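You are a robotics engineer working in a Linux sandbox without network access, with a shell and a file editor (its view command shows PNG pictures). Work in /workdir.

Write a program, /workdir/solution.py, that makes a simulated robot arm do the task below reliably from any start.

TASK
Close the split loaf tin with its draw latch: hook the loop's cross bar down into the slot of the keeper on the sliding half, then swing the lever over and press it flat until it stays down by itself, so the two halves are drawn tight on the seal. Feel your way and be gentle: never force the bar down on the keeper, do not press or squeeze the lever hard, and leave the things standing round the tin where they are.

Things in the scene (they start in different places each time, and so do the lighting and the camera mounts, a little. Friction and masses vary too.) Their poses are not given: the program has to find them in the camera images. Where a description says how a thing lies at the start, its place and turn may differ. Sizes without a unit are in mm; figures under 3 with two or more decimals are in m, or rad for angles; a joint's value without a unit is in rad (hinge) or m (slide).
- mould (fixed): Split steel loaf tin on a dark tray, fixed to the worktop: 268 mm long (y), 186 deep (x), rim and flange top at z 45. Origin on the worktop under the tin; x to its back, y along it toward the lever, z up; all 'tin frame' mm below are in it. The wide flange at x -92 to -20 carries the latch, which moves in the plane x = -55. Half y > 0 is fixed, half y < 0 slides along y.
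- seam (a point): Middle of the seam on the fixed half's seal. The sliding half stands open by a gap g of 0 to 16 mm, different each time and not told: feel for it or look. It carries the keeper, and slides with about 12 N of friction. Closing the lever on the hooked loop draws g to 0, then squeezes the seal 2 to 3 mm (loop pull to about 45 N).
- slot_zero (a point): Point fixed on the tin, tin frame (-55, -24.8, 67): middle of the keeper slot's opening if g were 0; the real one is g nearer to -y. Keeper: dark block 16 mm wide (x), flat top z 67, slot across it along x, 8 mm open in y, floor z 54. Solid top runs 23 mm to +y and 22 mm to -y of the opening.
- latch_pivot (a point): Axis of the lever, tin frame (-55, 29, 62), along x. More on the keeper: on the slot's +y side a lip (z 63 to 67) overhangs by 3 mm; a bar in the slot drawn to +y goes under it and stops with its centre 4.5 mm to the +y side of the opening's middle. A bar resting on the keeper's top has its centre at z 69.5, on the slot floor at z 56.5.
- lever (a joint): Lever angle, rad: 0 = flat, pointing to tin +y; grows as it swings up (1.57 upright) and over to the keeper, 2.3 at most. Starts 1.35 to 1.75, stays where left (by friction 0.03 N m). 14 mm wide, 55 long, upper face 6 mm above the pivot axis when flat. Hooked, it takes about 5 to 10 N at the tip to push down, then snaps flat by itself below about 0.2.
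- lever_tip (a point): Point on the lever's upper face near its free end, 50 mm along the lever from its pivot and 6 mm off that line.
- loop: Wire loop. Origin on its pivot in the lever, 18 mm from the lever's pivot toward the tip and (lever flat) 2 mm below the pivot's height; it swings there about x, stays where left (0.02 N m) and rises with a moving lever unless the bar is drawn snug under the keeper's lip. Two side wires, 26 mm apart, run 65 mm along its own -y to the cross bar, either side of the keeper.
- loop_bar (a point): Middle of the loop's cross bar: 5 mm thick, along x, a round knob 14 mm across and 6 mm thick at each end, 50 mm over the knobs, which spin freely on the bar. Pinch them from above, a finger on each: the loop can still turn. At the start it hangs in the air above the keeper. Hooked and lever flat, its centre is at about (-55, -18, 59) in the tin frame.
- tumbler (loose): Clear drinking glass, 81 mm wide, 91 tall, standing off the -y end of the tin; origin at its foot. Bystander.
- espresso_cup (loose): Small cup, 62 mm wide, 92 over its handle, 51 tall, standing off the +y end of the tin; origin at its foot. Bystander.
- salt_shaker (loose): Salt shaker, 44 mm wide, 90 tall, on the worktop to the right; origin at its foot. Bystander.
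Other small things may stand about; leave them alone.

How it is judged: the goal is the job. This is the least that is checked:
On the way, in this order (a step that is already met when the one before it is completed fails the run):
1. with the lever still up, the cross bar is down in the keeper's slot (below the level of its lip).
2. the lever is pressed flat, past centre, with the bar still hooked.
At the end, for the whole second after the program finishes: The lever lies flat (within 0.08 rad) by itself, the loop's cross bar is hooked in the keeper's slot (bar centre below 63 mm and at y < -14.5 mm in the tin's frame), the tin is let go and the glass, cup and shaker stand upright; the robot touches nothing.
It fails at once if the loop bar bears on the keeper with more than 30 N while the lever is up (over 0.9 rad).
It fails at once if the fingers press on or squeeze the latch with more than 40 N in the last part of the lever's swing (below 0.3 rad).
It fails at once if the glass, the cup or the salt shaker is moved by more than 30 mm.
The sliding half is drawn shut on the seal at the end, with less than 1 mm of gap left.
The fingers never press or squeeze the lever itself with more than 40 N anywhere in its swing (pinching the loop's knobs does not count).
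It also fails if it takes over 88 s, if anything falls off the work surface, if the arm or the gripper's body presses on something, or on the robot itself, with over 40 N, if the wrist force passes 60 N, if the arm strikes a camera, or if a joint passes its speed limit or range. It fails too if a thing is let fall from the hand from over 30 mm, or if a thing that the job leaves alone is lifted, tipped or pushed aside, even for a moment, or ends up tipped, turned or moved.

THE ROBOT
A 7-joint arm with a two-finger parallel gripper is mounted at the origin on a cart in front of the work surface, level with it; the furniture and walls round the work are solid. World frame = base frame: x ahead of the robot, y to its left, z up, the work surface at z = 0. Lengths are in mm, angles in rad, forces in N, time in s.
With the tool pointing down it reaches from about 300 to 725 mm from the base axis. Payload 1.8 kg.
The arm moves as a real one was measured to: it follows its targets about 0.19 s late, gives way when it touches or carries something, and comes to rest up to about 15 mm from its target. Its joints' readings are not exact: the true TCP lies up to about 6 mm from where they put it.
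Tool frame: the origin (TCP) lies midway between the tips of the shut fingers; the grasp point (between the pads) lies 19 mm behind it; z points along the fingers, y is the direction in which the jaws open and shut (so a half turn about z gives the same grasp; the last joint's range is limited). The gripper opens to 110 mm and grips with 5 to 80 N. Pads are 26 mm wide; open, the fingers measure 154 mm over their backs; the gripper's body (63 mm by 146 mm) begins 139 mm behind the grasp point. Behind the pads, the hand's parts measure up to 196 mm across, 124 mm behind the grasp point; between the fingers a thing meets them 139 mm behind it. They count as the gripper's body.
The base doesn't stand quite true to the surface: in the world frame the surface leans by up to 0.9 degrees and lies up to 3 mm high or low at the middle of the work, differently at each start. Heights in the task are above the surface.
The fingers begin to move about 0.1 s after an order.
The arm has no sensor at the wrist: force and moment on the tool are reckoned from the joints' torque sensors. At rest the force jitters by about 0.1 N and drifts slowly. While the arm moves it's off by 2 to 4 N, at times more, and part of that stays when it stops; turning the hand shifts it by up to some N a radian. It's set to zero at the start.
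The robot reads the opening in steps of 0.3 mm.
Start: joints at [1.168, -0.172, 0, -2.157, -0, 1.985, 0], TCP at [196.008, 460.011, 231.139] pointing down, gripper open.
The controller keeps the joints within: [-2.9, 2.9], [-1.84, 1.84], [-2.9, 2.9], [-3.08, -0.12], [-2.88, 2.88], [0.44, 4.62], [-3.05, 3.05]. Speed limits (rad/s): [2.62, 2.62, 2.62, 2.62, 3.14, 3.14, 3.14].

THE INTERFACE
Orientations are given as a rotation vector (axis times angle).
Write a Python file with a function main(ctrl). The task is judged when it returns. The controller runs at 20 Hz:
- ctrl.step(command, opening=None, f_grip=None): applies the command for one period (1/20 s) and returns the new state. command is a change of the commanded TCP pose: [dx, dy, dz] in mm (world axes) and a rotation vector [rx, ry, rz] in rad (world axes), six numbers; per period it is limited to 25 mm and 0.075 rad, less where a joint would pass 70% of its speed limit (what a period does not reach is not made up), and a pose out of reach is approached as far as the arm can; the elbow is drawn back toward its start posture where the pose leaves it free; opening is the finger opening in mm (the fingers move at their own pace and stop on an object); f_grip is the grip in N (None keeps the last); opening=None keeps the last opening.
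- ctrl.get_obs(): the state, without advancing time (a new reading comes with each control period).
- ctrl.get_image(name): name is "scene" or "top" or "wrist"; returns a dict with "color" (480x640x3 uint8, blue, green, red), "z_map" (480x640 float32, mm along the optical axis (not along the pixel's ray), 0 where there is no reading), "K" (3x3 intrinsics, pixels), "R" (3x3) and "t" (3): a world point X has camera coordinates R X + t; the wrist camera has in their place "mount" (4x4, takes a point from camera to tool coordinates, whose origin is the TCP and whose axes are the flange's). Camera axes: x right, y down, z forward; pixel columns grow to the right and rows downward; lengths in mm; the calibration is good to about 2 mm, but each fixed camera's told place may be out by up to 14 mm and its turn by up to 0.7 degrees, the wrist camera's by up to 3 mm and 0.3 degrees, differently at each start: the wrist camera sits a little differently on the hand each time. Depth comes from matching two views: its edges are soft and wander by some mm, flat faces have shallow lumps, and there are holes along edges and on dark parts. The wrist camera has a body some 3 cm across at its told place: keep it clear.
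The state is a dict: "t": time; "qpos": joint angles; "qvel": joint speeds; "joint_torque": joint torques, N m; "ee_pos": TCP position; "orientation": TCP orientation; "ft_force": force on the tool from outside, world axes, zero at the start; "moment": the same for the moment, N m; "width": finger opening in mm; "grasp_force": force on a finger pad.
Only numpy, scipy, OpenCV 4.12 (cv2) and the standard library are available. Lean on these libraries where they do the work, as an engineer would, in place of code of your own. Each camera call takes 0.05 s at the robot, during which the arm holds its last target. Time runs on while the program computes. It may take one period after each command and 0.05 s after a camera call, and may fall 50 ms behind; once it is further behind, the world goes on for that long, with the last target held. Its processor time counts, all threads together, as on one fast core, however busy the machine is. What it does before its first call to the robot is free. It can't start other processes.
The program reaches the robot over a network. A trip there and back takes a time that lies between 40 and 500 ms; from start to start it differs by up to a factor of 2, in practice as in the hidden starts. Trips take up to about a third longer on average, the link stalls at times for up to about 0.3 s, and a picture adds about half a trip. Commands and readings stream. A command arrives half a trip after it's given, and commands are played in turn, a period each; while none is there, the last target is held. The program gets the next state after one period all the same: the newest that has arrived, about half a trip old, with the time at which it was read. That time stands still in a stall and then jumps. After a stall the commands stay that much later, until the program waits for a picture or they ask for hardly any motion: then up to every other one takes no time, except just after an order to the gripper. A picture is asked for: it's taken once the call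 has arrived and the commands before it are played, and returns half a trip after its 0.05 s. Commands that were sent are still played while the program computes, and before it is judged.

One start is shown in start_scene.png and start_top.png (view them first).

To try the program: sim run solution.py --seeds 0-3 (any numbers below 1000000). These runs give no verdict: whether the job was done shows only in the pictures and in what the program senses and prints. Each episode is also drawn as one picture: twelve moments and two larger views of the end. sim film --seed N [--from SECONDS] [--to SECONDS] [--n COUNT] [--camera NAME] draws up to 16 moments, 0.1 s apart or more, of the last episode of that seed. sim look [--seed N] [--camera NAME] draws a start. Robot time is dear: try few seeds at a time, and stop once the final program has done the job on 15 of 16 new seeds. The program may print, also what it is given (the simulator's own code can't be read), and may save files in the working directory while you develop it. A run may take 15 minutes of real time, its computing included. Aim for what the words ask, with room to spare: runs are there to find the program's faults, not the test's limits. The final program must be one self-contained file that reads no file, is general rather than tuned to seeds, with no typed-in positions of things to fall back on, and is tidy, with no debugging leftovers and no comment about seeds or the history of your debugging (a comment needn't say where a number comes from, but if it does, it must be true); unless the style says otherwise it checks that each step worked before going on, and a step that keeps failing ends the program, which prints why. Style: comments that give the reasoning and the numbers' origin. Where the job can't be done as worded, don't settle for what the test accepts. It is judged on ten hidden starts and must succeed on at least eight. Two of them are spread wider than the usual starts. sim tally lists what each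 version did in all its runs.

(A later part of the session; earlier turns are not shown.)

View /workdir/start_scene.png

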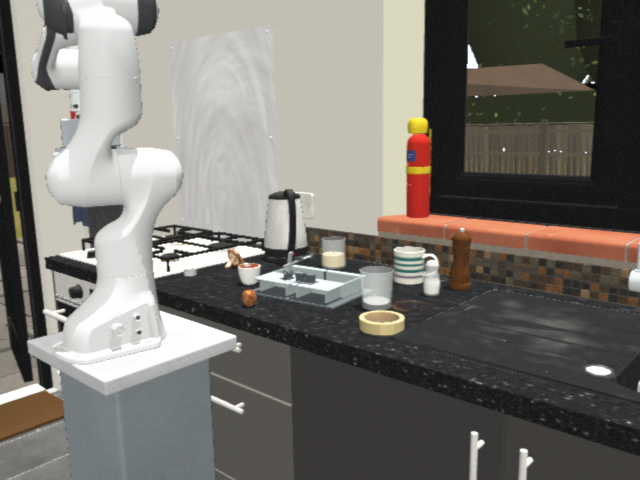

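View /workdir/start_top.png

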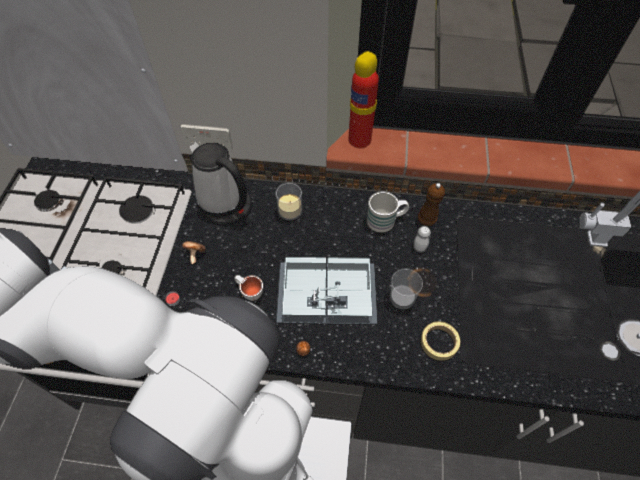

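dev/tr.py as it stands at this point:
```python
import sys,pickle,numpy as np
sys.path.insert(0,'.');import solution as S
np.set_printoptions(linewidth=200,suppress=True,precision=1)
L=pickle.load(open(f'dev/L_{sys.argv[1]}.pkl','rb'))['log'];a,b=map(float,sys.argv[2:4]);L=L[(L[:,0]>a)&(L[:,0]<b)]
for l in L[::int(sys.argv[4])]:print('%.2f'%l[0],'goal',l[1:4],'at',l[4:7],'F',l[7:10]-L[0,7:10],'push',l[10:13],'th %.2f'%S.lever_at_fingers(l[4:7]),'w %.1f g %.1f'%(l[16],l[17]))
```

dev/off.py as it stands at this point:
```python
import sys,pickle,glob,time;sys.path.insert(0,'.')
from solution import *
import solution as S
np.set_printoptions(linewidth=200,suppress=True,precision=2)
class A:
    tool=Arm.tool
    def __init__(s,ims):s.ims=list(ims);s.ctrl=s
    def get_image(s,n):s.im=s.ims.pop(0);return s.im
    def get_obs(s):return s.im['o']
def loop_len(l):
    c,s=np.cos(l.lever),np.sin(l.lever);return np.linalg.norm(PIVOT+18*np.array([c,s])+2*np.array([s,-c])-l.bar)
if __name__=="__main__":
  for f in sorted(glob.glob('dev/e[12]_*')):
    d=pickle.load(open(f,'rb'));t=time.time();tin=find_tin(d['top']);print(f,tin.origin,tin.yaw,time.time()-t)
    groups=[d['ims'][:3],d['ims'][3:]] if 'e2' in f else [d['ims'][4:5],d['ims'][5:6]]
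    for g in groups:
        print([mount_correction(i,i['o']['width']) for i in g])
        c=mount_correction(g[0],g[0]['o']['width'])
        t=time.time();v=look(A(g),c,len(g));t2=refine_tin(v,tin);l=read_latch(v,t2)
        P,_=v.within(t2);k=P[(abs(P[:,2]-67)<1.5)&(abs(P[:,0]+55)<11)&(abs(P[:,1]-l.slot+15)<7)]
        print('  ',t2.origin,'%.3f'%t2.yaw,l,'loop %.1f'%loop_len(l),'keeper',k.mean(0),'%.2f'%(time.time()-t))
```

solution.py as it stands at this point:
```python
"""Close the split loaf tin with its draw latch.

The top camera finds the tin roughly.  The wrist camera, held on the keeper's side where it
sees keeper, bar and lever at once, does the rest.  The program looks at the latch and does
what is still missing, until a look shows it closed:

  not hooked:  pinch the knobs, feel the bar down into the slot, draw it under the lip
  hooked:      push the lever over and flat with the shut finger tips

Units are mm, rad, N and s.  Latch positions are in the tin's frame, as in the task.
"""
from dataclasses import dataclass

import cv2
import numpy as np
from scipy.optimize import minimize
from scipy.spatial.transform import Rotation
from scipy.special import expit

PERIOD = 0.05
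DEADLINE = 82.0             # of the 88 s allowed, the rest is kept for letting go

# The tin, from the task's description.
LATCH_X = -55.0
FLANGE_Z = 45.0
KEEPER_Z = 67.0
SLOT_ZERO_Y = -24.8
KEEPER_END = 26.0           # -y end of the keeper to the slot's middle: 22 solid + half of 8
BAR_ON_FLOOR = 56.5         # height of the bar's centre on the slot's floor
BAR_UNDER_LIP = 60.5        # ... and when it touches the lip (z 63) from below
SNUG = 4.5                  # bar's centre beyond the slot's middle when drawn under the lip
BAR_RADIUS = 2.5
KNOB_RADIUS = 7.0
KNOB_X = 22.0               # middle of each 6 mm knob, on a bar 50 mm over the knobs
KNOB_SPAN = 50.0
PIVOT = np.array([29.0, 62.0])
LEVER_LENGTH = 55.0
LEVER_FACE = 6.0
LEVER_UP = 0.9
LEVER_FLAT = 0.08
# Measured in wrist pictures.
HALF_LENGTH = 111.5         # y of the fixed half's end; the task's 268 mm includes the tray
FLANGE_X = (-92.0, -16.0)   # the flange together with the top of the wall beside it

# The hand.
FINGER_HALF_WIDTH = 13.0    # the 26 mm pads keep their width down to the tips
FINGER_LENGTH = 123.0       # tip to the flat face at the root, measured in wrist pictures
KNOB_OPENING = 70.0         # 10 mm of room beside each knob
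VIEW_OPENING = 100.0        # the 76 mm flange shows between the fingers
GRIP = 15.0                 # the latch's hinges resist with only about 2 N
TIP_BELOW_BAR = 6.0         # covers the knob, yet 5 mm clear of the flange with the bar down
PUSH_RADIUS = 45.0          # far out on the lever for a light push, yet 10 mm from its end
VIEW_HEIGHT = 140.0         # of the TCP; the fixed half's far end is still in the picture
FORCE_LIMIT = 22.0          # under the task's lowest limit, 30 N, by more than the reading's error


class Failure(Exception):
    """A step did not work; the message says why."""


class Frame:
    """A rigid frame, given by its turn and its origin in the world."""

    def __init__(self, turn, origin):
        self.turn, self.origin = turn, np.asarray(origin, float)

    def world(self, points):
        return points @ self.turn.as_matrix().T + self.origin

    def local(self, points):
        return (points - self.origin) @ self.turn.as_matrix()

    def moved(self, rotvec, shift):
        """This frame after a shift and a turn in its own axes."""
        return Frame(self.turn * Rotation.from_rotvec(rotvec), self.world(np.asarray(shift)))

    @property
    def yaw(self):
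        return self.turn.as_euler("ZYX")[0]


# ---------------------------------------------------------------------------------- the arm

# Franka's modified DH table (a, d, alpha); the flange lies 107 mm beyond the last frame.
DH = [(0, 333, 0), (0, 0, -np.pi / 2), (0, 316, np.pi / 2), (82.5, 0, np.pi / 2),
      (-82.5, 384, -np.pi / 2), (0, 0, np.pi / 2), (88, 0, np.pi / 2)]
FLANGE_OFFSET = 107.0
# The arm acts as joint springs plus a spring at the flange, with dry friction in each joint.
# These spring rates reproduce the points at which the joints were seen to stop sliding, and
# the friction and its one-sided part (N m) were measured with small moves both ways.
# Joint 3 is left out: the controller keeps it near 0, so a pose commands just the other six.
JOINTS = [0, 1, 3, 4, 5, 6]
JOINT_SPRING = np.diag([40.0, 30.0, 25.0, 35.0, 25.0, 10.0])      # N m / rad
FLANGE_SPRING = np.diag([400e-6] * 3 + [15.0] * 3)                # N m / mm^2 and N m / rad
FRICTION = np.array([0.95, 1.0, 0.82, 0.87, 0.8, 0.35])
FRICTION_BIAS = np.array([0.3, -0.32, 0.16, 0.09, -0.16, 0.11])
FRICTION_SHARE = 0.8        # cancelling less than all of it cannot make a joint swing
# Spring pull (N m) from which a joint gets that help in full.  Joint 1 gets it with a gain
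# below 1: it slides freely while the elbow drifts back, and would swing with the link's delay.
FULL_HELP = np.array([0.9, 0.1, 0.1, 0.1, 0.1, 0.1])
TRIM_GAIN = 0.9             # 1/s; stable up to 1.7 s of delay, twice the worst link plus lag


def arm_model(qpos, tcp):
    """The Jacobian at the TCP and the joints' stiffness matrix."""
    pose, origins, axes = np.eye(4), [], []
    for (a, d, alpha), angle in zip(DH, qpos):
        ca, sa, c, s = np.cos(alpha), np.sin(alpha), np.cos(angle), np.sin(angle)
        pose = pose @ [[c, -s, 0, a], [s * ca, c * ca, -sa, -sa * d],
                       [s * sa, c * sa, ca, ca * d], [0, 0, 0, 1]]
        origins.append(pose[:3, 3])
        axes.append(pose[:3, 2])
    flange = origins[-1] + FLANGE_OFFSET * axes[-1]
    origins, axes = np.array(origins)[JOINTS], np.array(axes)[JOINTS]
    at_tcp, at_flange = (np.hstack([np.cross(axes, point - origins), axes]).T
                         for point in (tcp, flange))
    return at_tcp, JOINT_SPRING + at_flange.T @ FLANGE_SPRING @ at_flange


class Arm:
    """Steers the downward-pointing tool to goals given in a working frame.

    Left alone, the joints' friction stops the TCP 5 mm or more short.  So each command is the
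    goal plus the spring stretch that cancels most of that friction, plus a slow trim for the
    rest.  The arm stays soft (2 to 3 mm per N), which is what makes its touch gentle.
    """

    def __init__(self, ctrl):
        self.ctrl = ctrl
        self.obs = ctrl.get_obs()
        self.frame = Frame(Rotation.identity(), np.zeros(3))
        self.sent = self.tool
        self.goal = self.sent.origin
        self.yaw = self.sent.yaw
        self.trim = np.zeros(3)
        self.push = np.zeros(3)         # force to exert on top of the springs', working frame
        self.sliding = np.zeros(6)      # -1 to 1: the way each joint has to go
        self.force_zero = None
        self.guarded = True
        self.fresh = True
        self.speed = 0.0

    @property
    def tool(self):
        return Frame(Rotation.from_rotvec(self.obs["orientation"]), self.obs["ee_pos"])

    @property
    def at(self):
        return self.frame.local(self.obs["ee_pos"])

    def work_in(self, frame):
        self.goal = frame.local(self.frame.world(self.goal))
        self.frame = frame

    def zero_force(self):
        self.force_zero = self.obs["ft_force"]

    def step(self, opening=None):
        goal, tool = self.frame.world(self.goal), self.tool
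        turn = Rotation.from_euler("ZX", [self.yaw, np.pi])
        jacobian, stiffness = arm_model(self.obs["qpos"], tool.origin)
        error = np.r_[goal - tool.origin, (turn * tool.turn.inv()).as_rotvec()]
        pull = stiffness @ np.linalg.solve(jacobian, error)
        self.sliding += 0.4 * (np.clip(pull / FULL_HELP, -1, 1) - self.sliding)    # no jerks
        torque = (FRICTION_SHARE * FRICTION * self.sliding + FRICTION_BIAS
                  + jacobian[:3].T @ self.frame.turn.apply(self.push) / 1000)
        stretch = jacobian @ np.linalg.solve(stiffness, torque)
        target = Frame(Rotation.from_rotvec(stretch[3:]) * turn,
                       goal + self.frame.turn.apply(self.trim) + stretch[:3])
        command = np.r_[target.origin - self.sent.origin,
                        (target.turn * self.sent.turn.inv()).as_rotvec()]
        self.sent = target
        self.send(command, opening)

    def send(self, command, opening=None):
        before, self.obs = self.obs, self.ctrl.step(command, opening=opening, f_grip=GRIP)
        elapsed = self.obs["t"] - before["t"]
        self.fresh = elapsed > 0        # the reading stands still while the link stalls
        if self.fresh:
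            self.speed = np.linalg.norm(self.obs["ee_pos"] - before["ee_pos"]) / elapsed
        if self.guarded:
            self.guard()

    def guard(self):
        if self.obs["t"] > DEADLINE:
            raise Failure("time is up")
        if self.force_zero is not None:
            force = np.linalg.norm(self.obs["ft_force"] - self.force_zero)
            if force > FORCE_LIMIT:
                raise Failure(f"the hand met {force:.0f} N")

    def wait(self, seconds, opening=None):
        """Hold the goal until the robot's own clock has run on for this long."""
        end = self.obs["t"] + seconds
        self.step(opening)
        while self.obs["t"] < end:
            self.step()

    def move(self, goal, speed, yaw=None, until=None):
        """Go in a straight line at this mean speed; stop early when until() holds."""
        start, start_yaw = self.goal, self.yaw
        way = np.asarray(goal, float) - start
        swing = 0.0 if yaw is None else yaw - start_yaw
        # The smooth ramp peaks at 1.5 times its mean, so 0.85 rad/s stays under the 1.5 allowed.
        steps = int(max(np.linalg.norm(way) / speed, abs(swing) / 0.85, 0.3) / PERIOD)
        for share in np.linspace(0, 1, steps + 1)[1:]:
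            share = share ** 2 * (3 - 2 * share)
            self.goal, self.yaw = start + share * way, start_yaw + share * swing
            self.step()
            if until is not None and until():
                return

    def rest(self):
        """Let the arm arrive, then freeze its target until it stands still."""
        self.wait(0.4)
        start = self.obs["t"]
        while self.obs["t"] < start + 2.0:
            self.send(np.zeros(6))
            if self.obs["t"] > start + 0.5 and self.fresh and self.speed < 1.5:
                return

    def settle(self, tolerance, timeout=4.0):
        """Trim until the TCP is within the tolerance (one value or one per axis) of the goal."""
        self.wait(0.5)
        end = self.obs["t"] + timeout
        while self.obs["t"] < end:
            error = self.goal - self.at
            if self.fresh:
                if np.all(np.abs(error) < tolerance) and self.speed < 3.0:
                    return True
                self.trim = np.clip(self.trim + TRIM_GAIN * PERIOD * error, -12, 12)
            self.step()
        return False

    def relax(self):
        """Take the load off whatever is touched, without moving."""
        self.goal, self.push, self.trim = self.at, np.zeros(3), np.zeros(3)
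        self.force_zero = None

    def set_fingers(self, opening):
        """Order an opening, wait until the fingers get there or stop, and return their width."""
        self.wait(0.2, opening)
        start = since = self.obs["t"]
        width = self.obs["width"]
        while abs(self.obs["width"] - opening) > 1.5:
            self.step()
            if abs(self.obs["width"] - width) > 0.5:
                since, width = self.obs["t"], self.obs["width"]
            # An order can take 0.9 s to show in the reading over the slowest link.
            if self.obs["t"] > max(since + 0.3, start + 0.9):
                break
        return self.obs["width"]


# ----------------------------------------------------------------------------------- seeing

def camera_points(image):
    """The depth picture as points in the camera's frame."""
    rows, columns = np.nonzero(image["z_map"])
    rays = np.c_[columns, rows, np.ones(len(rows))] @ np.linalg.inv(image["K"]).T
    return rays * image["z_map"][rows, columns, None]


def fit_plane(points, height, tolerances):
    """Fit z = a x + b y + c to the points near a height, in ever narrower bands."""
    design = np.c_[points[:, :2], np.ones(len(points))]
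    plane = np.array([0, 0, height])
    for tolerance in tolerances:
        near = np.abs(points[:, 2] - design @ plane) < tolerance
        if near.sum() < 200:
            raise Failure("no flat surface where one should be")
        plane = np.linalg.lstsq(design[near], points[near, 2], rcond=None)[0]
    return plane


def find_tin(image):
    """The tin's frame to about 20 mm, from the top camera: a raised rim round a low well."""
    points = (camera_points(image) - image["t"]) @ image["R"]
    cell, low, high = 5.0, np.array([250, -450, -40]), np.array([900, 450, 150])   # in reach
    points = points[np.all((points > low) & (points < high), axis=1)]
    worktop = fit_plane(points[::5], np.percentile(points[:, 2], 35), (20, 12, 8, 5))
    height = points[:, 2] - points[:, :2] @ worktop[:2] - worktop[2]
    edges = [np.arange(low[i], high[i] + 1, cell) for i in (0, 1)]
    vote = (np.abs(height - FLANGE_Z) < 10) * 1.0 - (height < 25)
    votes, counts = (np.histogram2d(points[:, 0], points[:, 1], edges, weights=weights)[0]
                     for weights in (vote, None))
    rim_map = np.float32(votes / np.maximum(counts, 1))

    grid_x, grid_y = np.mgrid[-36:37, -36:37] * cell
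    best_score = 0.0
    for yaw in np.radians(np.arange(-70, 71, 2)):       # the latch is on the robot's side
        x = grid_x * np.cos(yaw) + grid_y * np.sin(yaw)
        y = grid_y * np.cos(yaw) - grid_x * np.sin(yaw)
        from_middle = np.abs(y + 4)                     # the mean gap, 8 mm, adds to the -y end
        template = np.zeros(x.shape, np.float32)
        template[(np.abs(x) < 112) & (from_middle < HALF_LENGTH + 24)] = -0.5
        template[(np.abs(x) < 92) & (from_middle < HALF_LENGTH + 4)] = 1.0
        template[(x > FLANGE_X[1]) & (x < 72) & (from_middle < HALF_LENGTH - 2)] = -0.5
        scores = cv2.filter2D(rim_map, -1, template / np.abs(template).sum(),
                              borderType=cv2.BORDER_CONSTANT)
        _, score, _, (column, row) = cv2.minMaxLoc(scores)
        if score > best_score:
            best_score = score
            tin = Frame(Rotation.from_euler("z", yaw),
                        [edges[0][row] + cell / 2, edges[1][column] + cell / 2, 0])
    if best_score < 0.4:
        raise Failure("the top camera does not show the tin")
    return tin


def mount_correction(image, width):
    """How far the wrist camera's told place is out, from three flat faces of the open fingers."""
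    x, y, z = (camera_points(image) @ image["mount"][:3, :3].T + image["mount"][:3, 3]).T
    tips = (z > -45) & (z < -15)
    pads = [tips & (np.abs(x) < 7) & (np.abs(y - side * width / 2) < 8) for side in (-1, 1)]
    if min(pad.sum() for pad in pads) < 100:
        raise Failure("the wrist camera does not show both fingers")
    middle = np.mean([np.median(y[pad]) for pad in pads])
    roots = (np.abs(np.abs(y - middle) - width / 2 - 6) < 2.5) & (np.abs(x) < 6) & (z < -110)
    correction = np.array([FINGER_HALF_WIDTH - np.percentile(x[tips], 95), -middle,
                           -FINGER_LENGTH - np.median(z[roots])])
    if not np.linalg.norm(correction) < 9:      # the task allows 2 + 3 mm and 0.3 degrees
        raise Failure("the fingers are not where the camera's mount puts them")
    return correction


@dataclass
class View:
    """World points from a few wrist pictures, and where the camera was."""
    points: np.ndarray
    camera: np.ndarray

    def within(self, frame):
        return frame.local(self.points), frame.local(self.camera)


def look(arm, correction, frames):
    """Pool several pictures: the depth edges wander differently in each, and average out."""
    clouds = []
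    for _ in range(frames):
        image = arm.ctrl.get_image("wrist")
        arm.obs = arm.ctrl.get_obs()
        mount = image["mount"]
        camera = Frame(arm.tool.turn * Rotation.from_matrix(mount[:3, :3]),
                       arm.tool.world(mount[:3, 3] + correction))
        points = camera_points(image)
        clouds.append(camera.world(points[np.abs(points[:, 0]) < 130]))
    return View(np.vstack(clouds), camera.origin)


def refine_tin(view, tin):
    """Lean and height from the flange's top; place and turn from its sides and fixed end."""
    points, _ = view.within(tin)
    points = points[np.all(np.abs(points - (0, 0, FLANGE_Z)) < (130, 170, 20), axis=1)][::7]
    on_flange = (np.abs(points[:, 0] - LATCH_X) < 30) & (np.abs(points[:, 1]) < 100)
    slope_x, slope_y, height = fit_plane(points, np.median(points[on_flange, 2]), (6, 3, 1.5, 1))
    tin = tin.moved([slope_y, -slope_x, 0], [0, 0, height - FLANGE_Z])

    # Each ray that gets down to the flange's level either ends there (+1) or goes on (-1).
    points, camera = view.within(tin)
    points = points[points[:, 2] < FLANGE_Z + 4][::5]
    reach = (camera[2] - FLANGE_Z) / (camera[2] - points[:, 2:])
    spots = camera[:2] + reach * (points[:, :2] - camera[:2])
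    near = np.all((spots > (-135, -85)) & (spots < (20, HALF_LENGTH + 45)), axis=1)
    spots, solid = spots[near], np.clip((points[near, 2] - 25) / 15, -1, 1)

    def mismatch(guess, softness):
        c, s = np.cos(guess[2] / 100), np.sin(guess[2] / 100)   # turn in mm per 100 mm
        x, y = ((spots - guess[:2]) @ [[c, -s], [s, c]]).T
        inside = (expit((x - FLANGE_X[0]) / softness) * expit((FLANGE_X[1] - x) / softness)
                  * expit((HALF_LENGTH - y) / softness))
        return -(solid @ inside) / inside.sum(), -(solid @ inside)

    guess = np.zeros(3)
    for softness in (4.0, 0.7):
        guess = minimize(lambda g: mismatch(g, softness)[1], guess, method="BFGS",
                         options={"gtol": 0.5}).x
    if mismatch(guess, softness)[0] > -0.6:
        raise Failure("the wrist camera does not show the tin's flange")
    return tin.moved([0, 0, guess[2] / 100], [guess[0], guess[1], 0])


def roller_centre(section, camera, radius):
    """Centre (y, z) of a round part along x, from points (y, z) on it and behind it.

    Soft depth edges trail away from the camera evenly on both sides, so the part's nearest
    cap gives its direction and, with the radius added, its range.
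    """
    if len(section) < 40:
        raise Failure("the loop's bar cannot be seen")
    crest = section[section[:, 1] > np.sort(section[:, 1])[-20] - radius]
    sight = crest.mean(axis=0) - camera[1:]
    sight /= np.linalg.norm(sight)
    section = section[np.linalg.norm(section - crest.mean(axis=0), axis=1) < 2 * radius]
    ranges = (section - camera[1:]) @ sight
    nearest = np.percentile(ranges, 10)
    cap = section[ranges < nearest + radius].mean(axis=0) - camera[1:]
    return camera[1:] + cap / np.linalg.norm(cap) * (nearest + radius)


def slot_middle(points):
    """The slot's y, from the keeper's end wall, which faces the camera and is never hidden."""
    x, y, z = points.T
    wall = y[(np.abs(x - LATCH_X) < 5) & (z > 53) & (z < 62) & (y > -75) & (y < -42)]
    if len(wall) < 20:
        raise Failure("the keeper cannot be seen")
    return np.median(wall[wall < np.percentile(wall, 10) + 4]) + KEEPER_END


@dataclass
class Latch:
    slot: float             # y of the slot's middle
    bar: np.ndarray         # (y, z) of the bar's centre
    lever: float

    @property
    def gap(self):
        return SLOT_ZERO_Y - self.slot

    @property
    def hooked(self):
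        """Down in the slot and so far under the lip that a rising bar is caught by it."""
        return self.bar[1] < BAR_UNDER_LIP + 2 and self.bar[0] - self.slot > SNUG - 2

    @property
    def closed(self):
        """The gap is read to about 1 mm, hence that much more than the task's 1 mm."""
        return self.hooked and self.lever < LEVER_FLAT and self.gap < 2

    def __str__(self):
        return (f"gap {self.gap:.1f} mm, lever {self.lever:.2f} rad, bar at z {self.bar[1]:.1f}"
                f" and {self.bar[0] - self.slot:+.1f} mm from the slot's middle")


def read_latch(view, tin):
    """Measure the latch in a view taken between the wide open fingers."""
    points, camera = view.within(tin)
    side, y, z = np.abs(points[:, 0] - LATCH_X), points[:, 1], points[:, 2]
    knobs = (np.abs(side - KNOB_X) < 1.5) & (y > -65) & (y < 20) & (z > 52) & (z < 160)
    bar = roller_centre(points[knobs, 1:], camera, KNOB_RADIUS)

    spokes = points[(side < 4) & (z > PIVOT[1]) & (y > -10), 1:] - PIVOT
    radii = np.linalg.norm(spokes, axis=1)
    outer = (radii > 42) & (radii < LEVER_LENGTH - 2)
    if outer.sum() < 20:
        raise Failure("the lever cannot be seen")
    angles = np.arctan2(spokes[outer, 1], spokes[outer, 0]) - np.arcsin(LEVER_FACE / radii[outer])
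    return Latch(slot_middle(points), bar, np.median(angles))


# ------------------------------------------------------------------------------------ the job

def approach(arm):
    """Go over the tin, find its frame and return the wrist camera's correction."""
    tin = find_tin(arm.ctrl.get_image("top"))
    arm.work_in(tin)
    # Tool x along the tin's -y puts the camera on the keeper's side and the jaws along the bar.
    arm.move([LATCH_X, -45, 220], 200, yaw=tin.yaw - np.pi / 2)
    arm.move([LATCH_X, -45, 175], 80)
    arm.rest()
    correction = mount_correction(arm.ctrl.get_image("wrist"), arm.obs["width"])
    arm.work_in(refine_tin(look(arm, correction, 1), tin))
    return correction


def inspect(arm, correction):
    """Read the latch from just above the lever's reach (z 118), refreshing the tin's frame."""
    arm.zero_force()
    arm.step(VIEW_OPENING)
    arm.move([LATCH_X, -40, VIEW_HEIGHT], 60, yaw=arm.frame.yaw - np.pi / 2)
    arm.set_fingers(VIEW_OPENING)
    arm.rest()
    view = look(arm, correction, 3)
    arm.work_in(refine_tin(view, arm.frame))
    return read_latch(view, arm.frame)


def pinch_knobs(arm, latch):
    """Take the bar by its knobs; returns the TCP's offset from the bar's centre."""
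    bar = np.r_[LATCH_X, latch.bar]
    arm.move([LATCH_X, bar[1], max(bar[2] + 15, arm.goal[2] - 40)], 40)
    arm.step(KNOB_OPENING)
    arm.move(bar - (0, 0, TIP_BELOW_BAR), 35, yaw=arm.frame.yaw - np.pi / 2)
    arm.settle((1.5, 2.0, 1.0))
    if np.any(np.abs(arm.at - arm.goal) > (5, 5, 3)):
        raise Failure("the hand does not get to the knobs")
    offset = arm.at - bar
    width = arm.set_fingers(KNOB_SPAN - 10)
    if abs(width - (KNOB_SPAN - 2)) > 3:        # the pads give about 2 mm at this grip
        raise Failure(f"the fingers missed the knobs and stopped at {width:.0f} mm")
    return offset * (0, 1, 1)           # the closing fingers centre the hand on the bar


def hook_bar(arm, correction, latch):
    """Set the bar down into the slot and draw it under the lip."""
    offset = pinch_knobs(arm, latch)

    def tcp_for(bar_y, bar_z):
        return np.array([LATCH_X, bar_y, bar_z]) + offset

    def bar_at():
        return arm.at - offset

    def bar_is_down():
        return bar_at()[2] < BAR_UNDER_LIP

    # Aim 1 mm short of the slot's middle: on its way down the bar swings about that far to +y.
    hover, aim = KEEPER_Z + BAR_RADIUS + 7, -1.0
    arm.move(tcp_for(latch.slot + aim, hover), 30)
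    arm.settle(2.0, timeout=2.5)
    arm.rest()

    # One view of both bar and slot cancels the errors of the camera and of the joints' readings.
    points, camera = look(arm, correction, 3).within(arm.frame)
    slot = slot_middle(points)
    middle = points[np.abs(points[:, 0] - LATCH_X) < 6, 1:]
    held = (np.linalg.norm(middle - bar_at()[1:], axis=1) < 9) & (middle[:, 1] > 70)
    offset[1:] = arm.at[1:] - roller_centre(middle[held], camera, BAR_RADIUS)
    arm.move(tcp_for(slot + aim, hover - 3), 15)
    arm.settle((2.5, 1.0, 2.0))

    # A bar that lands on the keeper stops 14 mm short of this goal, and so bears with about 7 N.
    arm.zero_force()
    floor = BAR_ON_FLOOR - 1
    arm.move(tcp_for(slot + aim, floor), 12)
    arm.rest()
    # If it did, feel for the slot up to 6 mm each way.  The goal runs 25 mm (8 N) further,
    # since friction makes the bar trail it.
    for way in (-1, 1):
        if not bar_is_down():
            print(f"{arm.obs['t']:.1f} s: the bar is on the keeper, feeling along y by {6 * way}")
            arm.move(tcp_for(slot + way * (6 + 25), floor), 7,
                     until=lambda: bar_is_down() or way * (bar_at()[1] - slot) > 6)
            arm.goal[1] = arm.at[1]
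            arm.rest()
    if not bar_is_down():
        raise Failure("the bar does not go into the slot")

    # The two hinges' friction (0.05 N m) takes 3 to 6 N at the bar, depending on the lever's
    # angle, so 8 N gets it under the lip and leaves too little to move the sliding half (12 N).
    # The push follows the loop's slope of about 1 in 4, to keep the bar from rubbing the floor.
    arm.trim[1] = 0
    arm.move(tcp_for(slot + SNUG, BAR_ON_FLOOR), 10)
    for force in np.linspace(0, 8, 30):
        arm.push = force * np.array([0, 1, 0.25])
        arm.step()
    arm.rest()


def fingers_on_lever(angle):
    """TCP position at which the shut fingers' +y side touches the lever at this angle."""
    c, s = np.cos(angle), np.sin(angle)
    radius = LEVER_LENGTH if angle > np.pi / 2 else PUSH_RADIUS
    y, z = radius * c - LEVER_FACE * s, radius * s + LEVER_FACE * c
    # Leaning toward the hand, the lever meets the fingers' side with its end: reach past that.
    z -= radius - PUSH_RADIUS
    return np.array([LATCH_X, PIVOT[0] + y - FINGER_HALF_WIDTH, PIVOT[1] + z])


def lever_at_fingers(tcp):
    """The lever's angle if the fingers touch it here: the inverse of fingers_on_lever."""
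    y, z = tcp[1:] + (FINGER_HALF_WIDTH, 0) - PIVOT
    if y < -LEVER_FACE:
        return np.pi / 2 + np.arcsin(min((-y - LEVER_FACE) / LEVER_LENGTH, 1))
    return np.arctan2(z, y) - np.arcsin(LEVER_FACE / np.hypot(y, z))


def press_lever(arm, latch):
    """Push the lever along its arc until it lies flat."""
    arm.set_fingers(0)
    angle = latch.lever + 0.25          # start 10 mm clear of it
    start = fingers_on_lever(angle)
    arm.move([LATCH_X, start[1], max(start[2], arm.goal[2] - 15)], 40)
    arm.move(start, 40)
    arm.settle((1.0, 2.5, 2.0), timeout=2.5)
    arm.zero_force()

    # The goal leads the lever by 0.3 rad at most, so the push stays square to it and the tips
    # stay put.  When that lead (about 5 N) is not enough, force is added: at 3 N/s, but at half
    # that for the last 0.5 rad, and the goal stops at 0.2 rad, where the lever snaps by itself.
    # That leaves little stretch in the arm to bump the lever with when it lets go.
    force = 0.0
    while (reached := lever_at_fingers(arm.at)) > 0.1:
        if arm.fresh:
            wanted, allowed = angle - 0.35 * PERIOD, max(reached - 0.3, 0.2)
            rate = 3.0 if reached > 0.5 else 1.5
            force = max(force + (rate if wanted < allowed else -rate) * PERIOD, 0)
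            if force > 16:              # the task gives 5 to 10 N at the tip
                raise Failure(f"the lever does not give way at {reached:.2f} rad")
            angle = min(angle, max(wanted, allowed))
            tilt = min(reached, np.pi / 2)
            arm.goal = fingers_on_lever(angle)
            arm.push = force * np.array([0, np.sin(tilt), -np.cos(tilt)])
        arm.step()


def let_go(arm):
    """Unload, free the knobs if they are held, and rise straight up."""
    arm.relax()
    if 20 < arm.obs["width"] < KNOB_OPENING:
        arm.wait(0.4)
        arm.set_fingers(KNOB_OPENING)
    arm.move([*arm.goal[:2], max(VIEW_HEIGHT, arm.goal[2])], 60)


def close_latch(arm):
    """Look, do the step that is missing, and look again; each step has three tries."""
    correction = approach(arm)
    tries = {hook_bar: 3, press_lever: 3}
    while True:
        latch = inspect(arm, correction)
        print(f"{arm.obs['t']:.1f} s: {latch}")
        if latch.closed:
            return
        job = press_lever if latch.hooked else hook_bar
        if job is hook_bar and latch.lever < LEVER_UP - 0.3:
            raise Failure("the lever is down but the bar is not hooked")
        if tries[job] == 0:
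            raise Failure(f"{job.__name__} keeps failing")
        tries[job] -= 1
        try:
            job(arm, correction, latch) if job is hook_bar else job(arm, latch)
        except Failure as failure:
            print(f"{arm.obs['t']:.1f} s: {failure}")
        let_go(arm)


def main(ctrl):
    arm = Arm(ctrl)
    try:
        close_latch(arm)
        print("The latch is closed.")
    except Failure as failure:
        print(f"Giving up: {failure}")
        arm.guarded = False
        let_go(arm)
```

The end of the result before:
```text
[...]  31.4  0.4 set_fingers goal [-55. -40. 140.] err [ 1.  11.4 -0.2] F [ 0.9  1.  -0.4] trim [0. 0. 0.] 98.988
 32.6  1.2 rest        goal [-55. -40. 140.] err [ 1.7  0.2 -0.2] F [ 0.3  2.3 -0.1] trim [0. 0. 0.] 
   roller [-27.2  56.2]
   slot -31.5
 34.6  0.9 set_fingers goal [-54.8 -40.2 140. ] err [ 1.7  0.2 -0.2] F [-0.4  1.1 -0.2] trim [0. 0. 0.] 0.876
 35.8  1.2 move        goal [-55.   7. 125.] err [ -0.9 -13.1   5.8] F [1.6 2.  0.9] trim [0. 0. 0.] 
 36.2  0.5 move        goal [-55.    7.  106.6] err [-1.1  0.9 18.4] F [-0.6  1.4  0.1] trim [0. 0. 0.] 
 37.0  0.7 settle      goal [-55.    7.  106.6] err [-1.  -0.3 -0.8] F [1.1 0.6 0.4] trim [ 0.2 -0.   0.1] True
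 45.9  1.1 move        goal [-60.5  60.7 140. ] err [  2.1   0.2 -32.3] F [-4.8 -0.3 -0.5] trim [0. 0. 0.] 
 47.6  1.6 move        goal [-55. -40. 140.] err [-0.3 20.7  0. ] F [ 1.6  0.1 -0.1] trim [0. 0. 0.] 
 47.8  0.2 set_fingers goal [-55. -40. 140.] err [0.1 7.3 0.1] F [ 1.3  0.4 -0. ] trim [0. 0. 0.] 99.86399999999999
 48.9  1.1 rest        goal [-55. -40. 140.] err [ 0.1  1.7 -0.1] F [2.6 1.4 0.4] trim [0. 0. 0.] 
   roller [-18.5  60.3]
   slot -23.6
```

```bash
cd /workdir; python3 dev/tr.py 582_-62 36.9 46 4; python3 - <<'E'
import cv2,numpy as np
o=[cv2.resize(cv2.imread(f'pics/film_14_{s}.png')[675+170:675+430,190:420],None,fx=2.7,fy=2.7,interpolation=cv2.INTER_CUBIC) for s in (0,2,4)]
cv2.imwrite('dev/a.png',np.hstack(o))
E
sim film --seed 2 --from 36 --to 46 --n 12 --camera wrist
```

View /workdir/dev/a.png

```text
36.96 goal [-55.    7.  106.6] at [-56.    6.7 105.8] F [0. 0. 0.] push [0. 0. 0.] th 1.63 w 0.6 g 0.0
37.15 goal [-55.   10.7 107.1] at [-55.9   6.5 105.8] F [-0.   0.2  0. ] push [ 0.  0. -0.] th 1.63 w 0.6 g 0.0
37.36 goal [-55.   13.9 107.3] at [-55.9   6.7 105.9] F [-0.   0.3  0.1] push [ 0.  0. -0.] th 1.63 w 0.6 g 0.0
37.52 goal [-55.   17.  107.4] at [-55.5   9.3 106.5] F [-0.3 -0.   0.2] push [ 0.  0. -0.] th 1.58 w 0.6 g 0.0
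37.59 goal [-55.   19.4 107.3] at [-55.4  11.1 106.8] F [ 0.1 -0.6  1.1] push [ 0.  0. -0.] th 1.55 w 0.6 g 0.0
37.95 goal [-55.   21.8 107. ] at [-55.5  17.3 107.6] F [ 0.1 -0.5  1.1] push [ 0.  0. -0.] th 1.41 w 0.6 g 0.0
38.17 goal [-55.   24.9 106.5] at [-55.5  18.5 107.7] F [-0.  -0.8  0.2] push [ 0.  0. -0.] th 1.39 w 0.6 g 0.0
38.37 goal [-55.   28.  105.8] at [-55.7  20.5 107.9] F [-0.3 -0.7  0.2] push [ 0.  0. -0.] th 1.34 w 0.6 g 0.0
38.51 goal [-55.   31.  104.8] at [-55.8  21.6 107.9] F [-0.2 -1.8  0.1] push [ 0.  0. -0.] th 1.32 w 0.6 g 0.4
38.76 goal [-55.   34.  103.7] at [-55.8  24.1 107.6] F [-0.6 -0.7  0.6] push [ 0.  0. -0.] th 1.27 w 0.6 g 0.5
38.95 goal [-55.   36.9 102.3] at [-55.9  26.3 107.1] F [ 0.1 -2.   1.3] push [ 0.  0. -0.] th 1.22 w 0.6 g 1.5
39.12 goal [-55.   38.7 101.3] at [-55.9  26.4 107. ] F [-0.  -2.2  1.3] push [ 0.   0.3 -0.1] th 1.21 w 0.6 g 1.6
39.35 goal [-55.   39.1 101.1] at [-55.9  26.9 106.9] F [-0.4 -4.1  2.2] push [ 0.   0.8 -0.3] th 1.20 w 0.6 g 2.3
39.56 goal [-55.   39.9 100.6] at [-55.9  28.3 106.5] F [-0.3 -4.6  1.5] push [ 0.   1.4 -0.6] th 1.17 w 0.6 g 2.4
39.77 goal [-55.   42.3  99. ] at [-55.8  31.2 105.8] F [-0.5 -4.6  1.6] push [ 0.   1.6 -0.8] th 1.11 w 0.6 g 2.2
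39.96 goal [-55.   44.   97.7] at [-55.8  33.1 105.2] F [-1.4 -3.7  1.7] push [ 0.   2.1 -1.1] th 1.06 w 0.6 g 2.2
40.12 goal [-55.   45.3  96.7] at [-55.8  34.8 104.5] F [-1.1 -4.   1.5] push [ 0.   2.6 -1.5] th 1.02 w 0.6 g 2.1
40.36 goal [-55.   47.5  94.7] at [-55.8  38.7 102.7] F [-0.1 -3.2  1.9] push [ 0.   2.2 -1.6] th 0.93 w 0.6 g 2.0
40.57 goal [-55.   49.7  92.4] at [-55.8  42.3 100.7] F [-1.1 -2.5  1.5] push [ 0.   1.6 -1.4] th 0.84 w 0.6 g 1.8
40.75 goal [-55.   51.7  90. ] at [-55.8  45.1  98.8] F [-1.  -2.2  1.2] push [ 0.   1.1 -1.1] th 0.77 w 0.6 g 1.6
40.96 goal [-55.   53.6  87.4] at [-55.9  47.5  96.9] F [-0.3 -0.7  0.9] push [ 0.   0.6 -0.7] th 0.71 w 0.6 g 1.5
41.17 goal [-55.   55.3  84.7] at [-56.   48.6  95.8] F [ 0.2 -2.2  2.5] push [ 0.   0.2 -0.2] th 0.68 w 0.6 g 2.1
41.35 goal [-55.   55.7  84. ] at [-56.   48.8  95.6] F [ 0.4 -2.4  2.5] push [ 0.   0.6 -0.7] th 0.67 w 0.6 g 2.3
41.56 goal [-55.   56.2  83.2] at [-55.8  49.6  94.8] F [ 0.  -3.1  3.4] push [ 0.   0.9 -1.2] th 0.65 w 0.6 g 2.9
41.76 goal [-55.   56.7  82.2] at [-55.7  50.3  94. ] F [-1.4 -3.4  4.7] push [ 0.   1.2 -1.7] th 0.62 w 0.6 g 3.5
41.94 goal [-55.   56.9  81.6] at [-55.6  50.6  93.7] F [-1.8 -3.7  4.9] push [ 0.   1.6 -2.2] th 0.61 w 0.6 g 3.7
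42.17 goal [-55.   57.2  81. ] at [-55.7  51.2  93. ] F [-1.8 -4.   6.1] push [ 0.   1.9 -2.7] th 0.59 w 0.6 g 4.0
42.30 goal [-55.   57.6  80.3] at [-55.7  51.7  92.5] F [-1.6 -4.2  7.3] push [ 0.   2.1 -3.3] th 0.58 w 0.6 g 4.3
42.52 goal [-55.   57.8  79.6] at [-55.7  52.2  92. ] F [-0.9 -4.5  8.1] push [ 0.   2.4 -3.8] th 0.56 w 0.6 g 4.5
42.75 goal [-55.   58.1  78.9] at [-55.7  52.8  91.2] F [-1.3 -4.7  8.6] push [ 0.   2.7 -4.4] th 0.54 w 0.6 g 4.8
42.95 goal [-55.   58.5  77.9] at [-55.7  53.5  90.4] F [-2.  -5.6  9.4] push [ 0.   2.9 -4.9] th 0.52 w 0.6 g 5.1
43.17 goal [-55.   58.9  77. ] at [-55.7  54.1  89.6] F [-2.3 -5.5  9.7] push [ 0.   3.  -5.5] th 0.50 w 0.6 g 5.4
43.34 goal [-55.   58.9  76.8] at [-55.6  54.7  88.7] F [-2.  -5.8  9.5] push [ 0.   3.1 -5.8] th 0.48 w 0.6 g 5.5
43.56 goal [-55.   58.9  76.8] at [-55.7  55.6  87.4] F [-1.4 -4.7 10.8] push [ 0.   3.  -6.2] th 0.44 w 0.6 g 5.7
43.73 goal [-55.   58.9  76.8] at [-55.7  56.4  86.2] F [-1.1 -4.1 10.7] push [ 0.   2.9 -6.6] th 0.41 w 0.6 g 5.4
43.80 goal [-55.   58.9  76.8] at [-55.7  56.9  85.4] F [-0.5 -3.8 11. ] push [ 0.   2.8 -6.9] th 0.39 w 0.6 g 5.2
44.15 goal [-55.   58.9  76.8] at [-55.9  58.6  82.3] F [ 0.7 -3.   7.6] push [ 0.   2.4 -7.3] th 0.32 w 0.6 g 4.3
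44.32 goal [-55.   58.9  76.8] at [-56.1  59.1  80.9] F [ 0.9 -2.4  7.1] push [ 0.   2.3 -7.6] th 0.29 w 0.6 g 3.7
44.55 goal [-55.   58.9  76.8] at [-56.5  60.1  78.2] F [ 1.1 -0.8  4.5] push [ 0.  2. -8.] th 0.22 w 0.6 g 2.3
44.76 goal [-55.   58.9  76.8] at [-60.5  60.7  70.8] F [-1.1  0.2 -0.3] push [ 0.   1.1 -8.5] th 0.06 w 0.6 g 0.0
44.97 goal [-60.5  60.7  76.4] at [-60.8  60.7  68.7] F [-3.9  0.8  6.4] push [0. 0. 0.] th 0.02 w 0.6 g 2.9
45.13 goal [-60.5  60.7  90.1] at [-60.7  60.6  68.8] F [-4.   1.9  6.1] push [0. 0. 0.] th 0.02 w 0.6 g 3.1
45.34 goal [-60.5  60.7 107.7] at [-58.9  60.7  71.7] F [-2.   0.4  0.1] push [0. 0. 0.] th 0.08 w 0.6 g 0.0
45.49 goal [-60.5  60.7 124.7] at [-56.5  61.   76.7] F [-1.5 -0.  -1.4] push [0. 0. 0.] th 0.19 w 0.6 g 0.0
45.75 goal [-60.5  60.7 136.8] at [-55.8  61.6  93.6] F [ 0.2  0.4 -1.4] push [0. 0. 0.] th 0.50 w 0.6 g 0.0
45.97 goal [-60.5  60.7 140. ] at [-58.7  60.8 115.3] F [-0.5  0.1 -0.5] push [0. 0. 0.] th 0.79 w 0.6 g 0.0
picture: /workdir/pics/part_0_2.png
```

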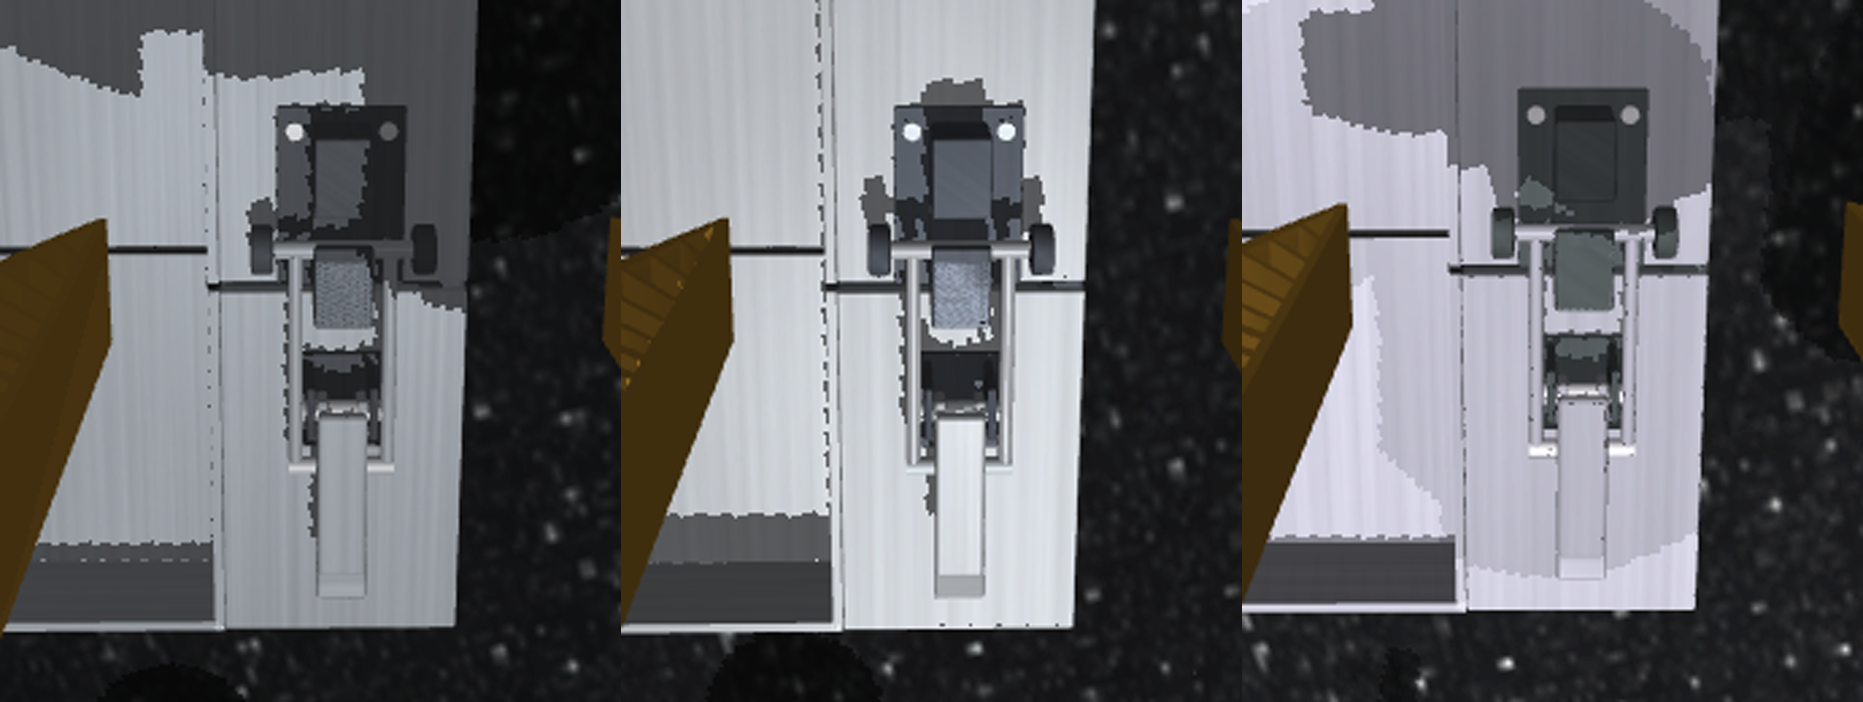

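```bash
cd /workdir; python3 - <<'E'
s=open('solution.py').read()
def rep(a,b):
    global s
    assert s.count(a)==1,(s.count(a),a)
    s=s.replace(a,b)
def between(a,b,new):
    global s
    i=s.index(a);j=s.index(b,i);s=s[:i]+new+s[j:]
between("    def mismatch(guess, softness):","    return tin.moved([0, 0, guess",'''    def flange(guess, softness):
        """1 for the spots on a flange shifted and turned (mm per 100 mm) by the guess, else 0."""
        c, s = np.cos(guess[2] / 100), np.sin(guess[2] / 100)
        x, y = ((spots - guess[:2]) @ [[c, -s], [s, c]]).T
        return (expit((x - FLANGE_X[0]) / softness) * expit((FLANGE_X[1] - x) / softness)
                * expit((HALF_LENGTH - y) / softness))

    guess = np.zeros(3)
    for softness in (4.0, 0.7):         # wide edges catch a poor start, sharp ones finish
        guess = minimize(lambda g: -solid @ flange(g, softness), guess, method="BFGS",
                         options={"gtol": 0.5}).x
    # A true fit scores over 0.75: only the open seam, 16 mm at most, counts against it.
    if np.average(solid, weights=flange(guess, softness) + 1e-9) < 0.6:
        raise Failure("the wrist camera does not show the tin's flange")
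''')
between("    @property\n    def hooked","    @property\n    def closed",'''    @property
    def in_slot(self):
        return self.bar[1] < BAR_UNDER_LIP + 2          # a bar on the keeper would be 7 mm higher

    @property
    def hooked(self):
        """In the slot and under the lip; a bar that is clear of the lip reads 1.5 mm at most."""
        return self.in_slot and self.bar[0] - self.slot > 2

''')
rep('''    return Latch(slot_middle(points), bar, np.median(angles))
''','''    lever = np.median(angles)

    # Bar and lever were read apart, so the loop's length between them checks both.
    c, s = np.cos(lever), np.sin(lever)
    if abs(np.linalg.norm(PIVOT + [[c, -s], [s, c]] @ LOOP_PIVOT - bar) - LOOP_LENGTH) > 5:
        raise Failure("the bar and the lever as seen do not fit the loop")
    return Latch(slot_middle(points), bar, lever)
''')
rep("LEVER_UP = 0.9\n","")
rep("LEVER_FLAT = 0.08\n","LEVER_FLAT = 0.08\nLOOP_PIVOT = np.array([18.0, -2.0])     # along and across the lever, from its pivot\nLOOP_LENGTH = 65.0\n")
between("    view = look(arm, correction, 3)\n    arm.work_in(refine_tin(view, arm.frame))","def pinch_knobs",'''    for _ in range(3):
        view = look(arm, correction, 4)
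        try:
            arm.work_in(refine_tin(view, arm.frame))
            return read_latch(view, arm.frame)
        except Failure as failure:
            report(arm, failure)
        arm.move(arm.goal + (0, -6, 3), 30)     # a slightly different view has different holes
        arm.rest()
    raise Failure("the latch cannot be read")


''')
rep('''def approach(arm):''','''def report(arm, news):
    print(f"{arm.obs['t']:.1f} s: {news}")


def approach(arm):''')
between("def pinch_knobs","def fingers_on_lever",'''def pinch_knobs(arm, latch):
    """Take the bar by its knobs; returns the TCP's offset from the bar's centre."""
    bar = np.r_[LATCH_X, latch.bar]
    arm.move([LATCH_X, bar[1], max(bar[2] + 15, arm.goal[2] - 40)], 40)
    arm.step(KNOB_OPENING)
    arm.move(bar - (0, 0, TIP_BELOW_BAR), 35, yaw=arm.frame.yaw - np.pi / 2)
    arm.settle((1.5, 2.0, 1.0))
    if np.any(np.abs(arm.at - arm.goal) > (5, 5, 3)):   # the pads would not cover the knobs
        raise Failure("the hand does not get to the knobs")
    offset = arm.at - bar
    width = arm.set_fingers(KNOB_SPAN - 10)
    if abs(width - (KNOB_SPAN - 2)) > 3:                # the reading is 2 mm short at this grip
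        raise Failure(f"the fingers missed the knobs and stopped at {width:.0f} mm")
    return offset * (0, 1, 1)           # the closing fingers centre the hand on the bar


def sight_held_bar(arm, correction, offset):
    """The slot's y and the TCP's offset from the held bar, anew.

    One close view of both cancels the errors of the camera's mount and of the joints' readings.
    """
    arm.rest()
    points, camera = look(arm, correction, 4).within(arm.frame)
    section = points[np.abs(points[:, 0] - LATCH_X) < 6, 1:]
    held = ((np.linalg.norm(section - (arm.at - offset)[1:], axis=1) < 9)
            & (section[:, 1] > KEEPER_Z + 3))
    bar = roller_centre(section[held], camera, BAR_RADIUS)
    return slot_middle(points), np.r_[0, arm.at[1:] - bar]


def lower_into_slot(arm, correction, slot, offset):
    """Carry the held bar over the slot and feel it down; returns slot and offset as last seen."""
    def bar_is_down():
        return (arm.at - offset)[2] < BAR_UNDER_LIP

    # Aim 1 mm short of the slot's middle: on its way down the bar swings about that far to +y.
    aim, on_keeper = -1.0, KEEPER_Z + BAR_RADIUS
    arm.move(offset + (LATCH_X, slot + aim, on_keeper + 7), 30)
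    arm.settle(2.0, timeout=2.5)
    slot, offset = sight_held_bar(arm, correction, offset)
    arm.move(offset + (LATCH_X, slot + aim, on_keeper + 4), 15)
    arm.settle((2.5, 1.0, 2.0))

    # A bar that lands on the keeper stops 14 mm short of this goal, and so bears with about 7 N.
    floor = BAR_ON_FLOOR - 1
    arm.zero_force()
    arm.move(offset + (LATCH_X, slot + aim, floor), 12)
    arm.rest()
    # If it did, feel for the slot up to 6 mm each way.  The goal may run 25 mm (8 N) further,
    # since friction makes the bar trail it.
    for way in (-1, 1):
        if not bar_is_down():
            report(arm, f"the bar is on the keeper; feeling for the slot within {6 * way:+} mm")
            arm.move(offset + (LATCH_X, slot + way * (6 + 25), floor), 7,
                     until=lambda: bar_is_down() or way * ((arm.at - offset)[1] - slot) > 6)
            arm.goal[1] = arm.at[1]
            arm.rest()
    if not bar_is_down():
        raise Failure("the bar does not go into the slot")
    return slot, offset


def hook_bar(arm, correction, latch):
    """Set the bar down into the slot and draw it under the lip."""
    slot, offset = latch.slot, pinch_knobs(arm, latch)
    if not latch.in_slot:
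        slot, offset = lower_into_slot(arm, correction, slot, offset)

    # The two hinges' friction (0.05 N m) takes 3 to 6 N at the bar, depending on the lever's
    # angle, so 8 N gets it under the lip and leaves too little to move the sliding half (12 N).
    # The push follows the loop's slope of about 1 in 4, to keep the bar from rubbing the floor.
    arm.trim[1] = 0
    arm.move(offset + (LATCH_X, slot + SNUG, BAR_ON_FLOOR), 10)
    for force in np.linspace(0, 8, 30):
        arm.push = force * np.array([0, 1, 0.25])
        arm.step()
    arm.rest()


''')
between("def close_latch(arm):","def main",'''def close_latch(arm):
    """Look, do the step that is missing, and look again; two steps may be repeated in all."""
    correction = approach(arm)
    for steps_left in range(4, -1, -1):
        latch = inspect(arm, correction)
        report(arm, latch)
        if latch.closed:
            return
        # Under 0.6 rad the loop lies almost in line with the lever and cannot draw it back up.
        if latch.lever < 0.6 and not latch.hooked:
            raise Failure("the lever is down but the bar is not hooked")
        if steps_left == 0:
            raise Failure("the lever does not stay shut" if latch.hooked else
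                          "the bar does not stay hooked")
        try:
            if latch.hooked:
                press_lever(arm, latch)
            else:
                hook_bar(arm, correction, latch)
        except Failure as failure:
            report(arm, failure)
        let_go(arm)


''')
rep('''        print("The latch is closed.")''','''        report(arm, "the latch is closed")''')
rep('''        print(f"Giving up: {failure}")''','''        report(arm, f"giving up: {failure}")''')
open('solution.py','w').write(s)
E
cat > dev/marg.py <<'E'
import sys;sys.path.insert(0,'dev')
from off import *
src=open('solution.py').read().replace("    if best_score < 0.4:","    global SC;SC=best_score\n    if best_score < 0.:").replace("    if np.average(solid","    global FS;FS=np.average(solid, weights=flange(guess, softness) + 1e-9)\n    if np.average(solid")
import types;M=types.ModuleType('m');sys.modules['m']=M;exec(src,M.__dict__)
rng=np.random.default_rng(0)
for f in sorted(glob.glob('dev/e[12]_*')):
    d=pickle.load(open(f,'rb'));top=d['top'];t0=M.find_tin(top);out=['%.2f'%M.SC]
    K=top['K'];pc=K@(top['R']@t0.origin+top['t']);u,v=(pc[:2]/pc[2]).astype(int)
    for name,sl in (('left half',np.s_[:,:u]),('lower-left',np.s_[v-10:,:u+10]),('all',np.s_[v-50:v+45,u-70:u+70])):
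        im=dict(top);im['z_map']=top['z_map'].copy();im['z_map'][sl]=0;t=M.find_tin(im);out.append('%s %.2f d=%.0f dyaw=%.2f'%(name,M.SC,np.linalg.norm(t.origin-t0.origin),t.yaw-t0.yaw))
    print(f,out)
    g=d['ims'][:1] if 'e2' in f else d['ims'][4:5]
    v=look(A(g),np.zeros(3),1);ref=M.refine_tin(v,t0);fs=M.FS;errs=[]
    for _ in range(10):
        a=rng.uniform(0,6.28)
        try:t=M.refine_tin(v,ref.moved([0,0,rng.choice([-.12,.12])],[30*np.cos(a),30*np.sin(a),rng.uniform(-8,8)]));errs.append(np.linalg.norm(t.world(np.array([-55,0,60]))-ref.world(np.array([-55,0,60]))))
        except M.Failure:errs.append(-1)
    print('   fit %.2f'%fs,np.array(errs))
E
python3 dev/marg.py
```

```text
dev/e1_83005.pkl ['0.52', 'left half 0.28 d=5 dyaw=-0.03', 'lower-left 0.32 d=5 dyaw=0.10', 'all 0.22 d=486 dyaw=-0.24']
   fit 0.89 [0.04 0.05 0.09 0.09 0.05 0.06 0.1  0.07 0.05 0.01]
dev/e1_99955.pkl ['0.57', 'left half 0.31 d=7 dyaw=0.00', 'lower-left 0.38 d=5 dyaw=0.00', 'all 0.22 d=288 dyaw=0.31']
   fit 0.94 [0.05 0.11 0.16 0.06 0.03 0.04 0.04 0.12 0.02 0.03]
dev/e2_14277.pkl ['0.53', 'left half 0.27 d=7 dyaw=0.03', 'lower-left 0.31 d=11 dyaw=0.07', 'all 0.22 d=446 dyaw=-0.03']
   fit 0.93 [0.1  0.09 0.13 0.21 0.04 0.13 0.19 0.18 0.1  0.11]
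dev/e2_91938.pkl ['0.56', 'left half 0.34 d=11 dyaw=0.03', 'lower-left 0.38 d=7 dyaw=0.00', 'all 0.22 d=308 dyaw=0.24']
   fit 0.93 [0.1  0.14 0.18 0.14 0.11 0.1  0.12 0.16 0.09 0.12]
dev/e2_92911.pkl ['0.58', 'left half 0.31 d=7 dyaw=0.00', 'lower-left 0.39 d=5 dyaw=0.00', 'all 0.22 d=409 dyaw=0.24']
   fit 0.93 [0.21 0.1  0.15 0.03 0.13 0.04 0.13 0.05 0.15 0.06]
```

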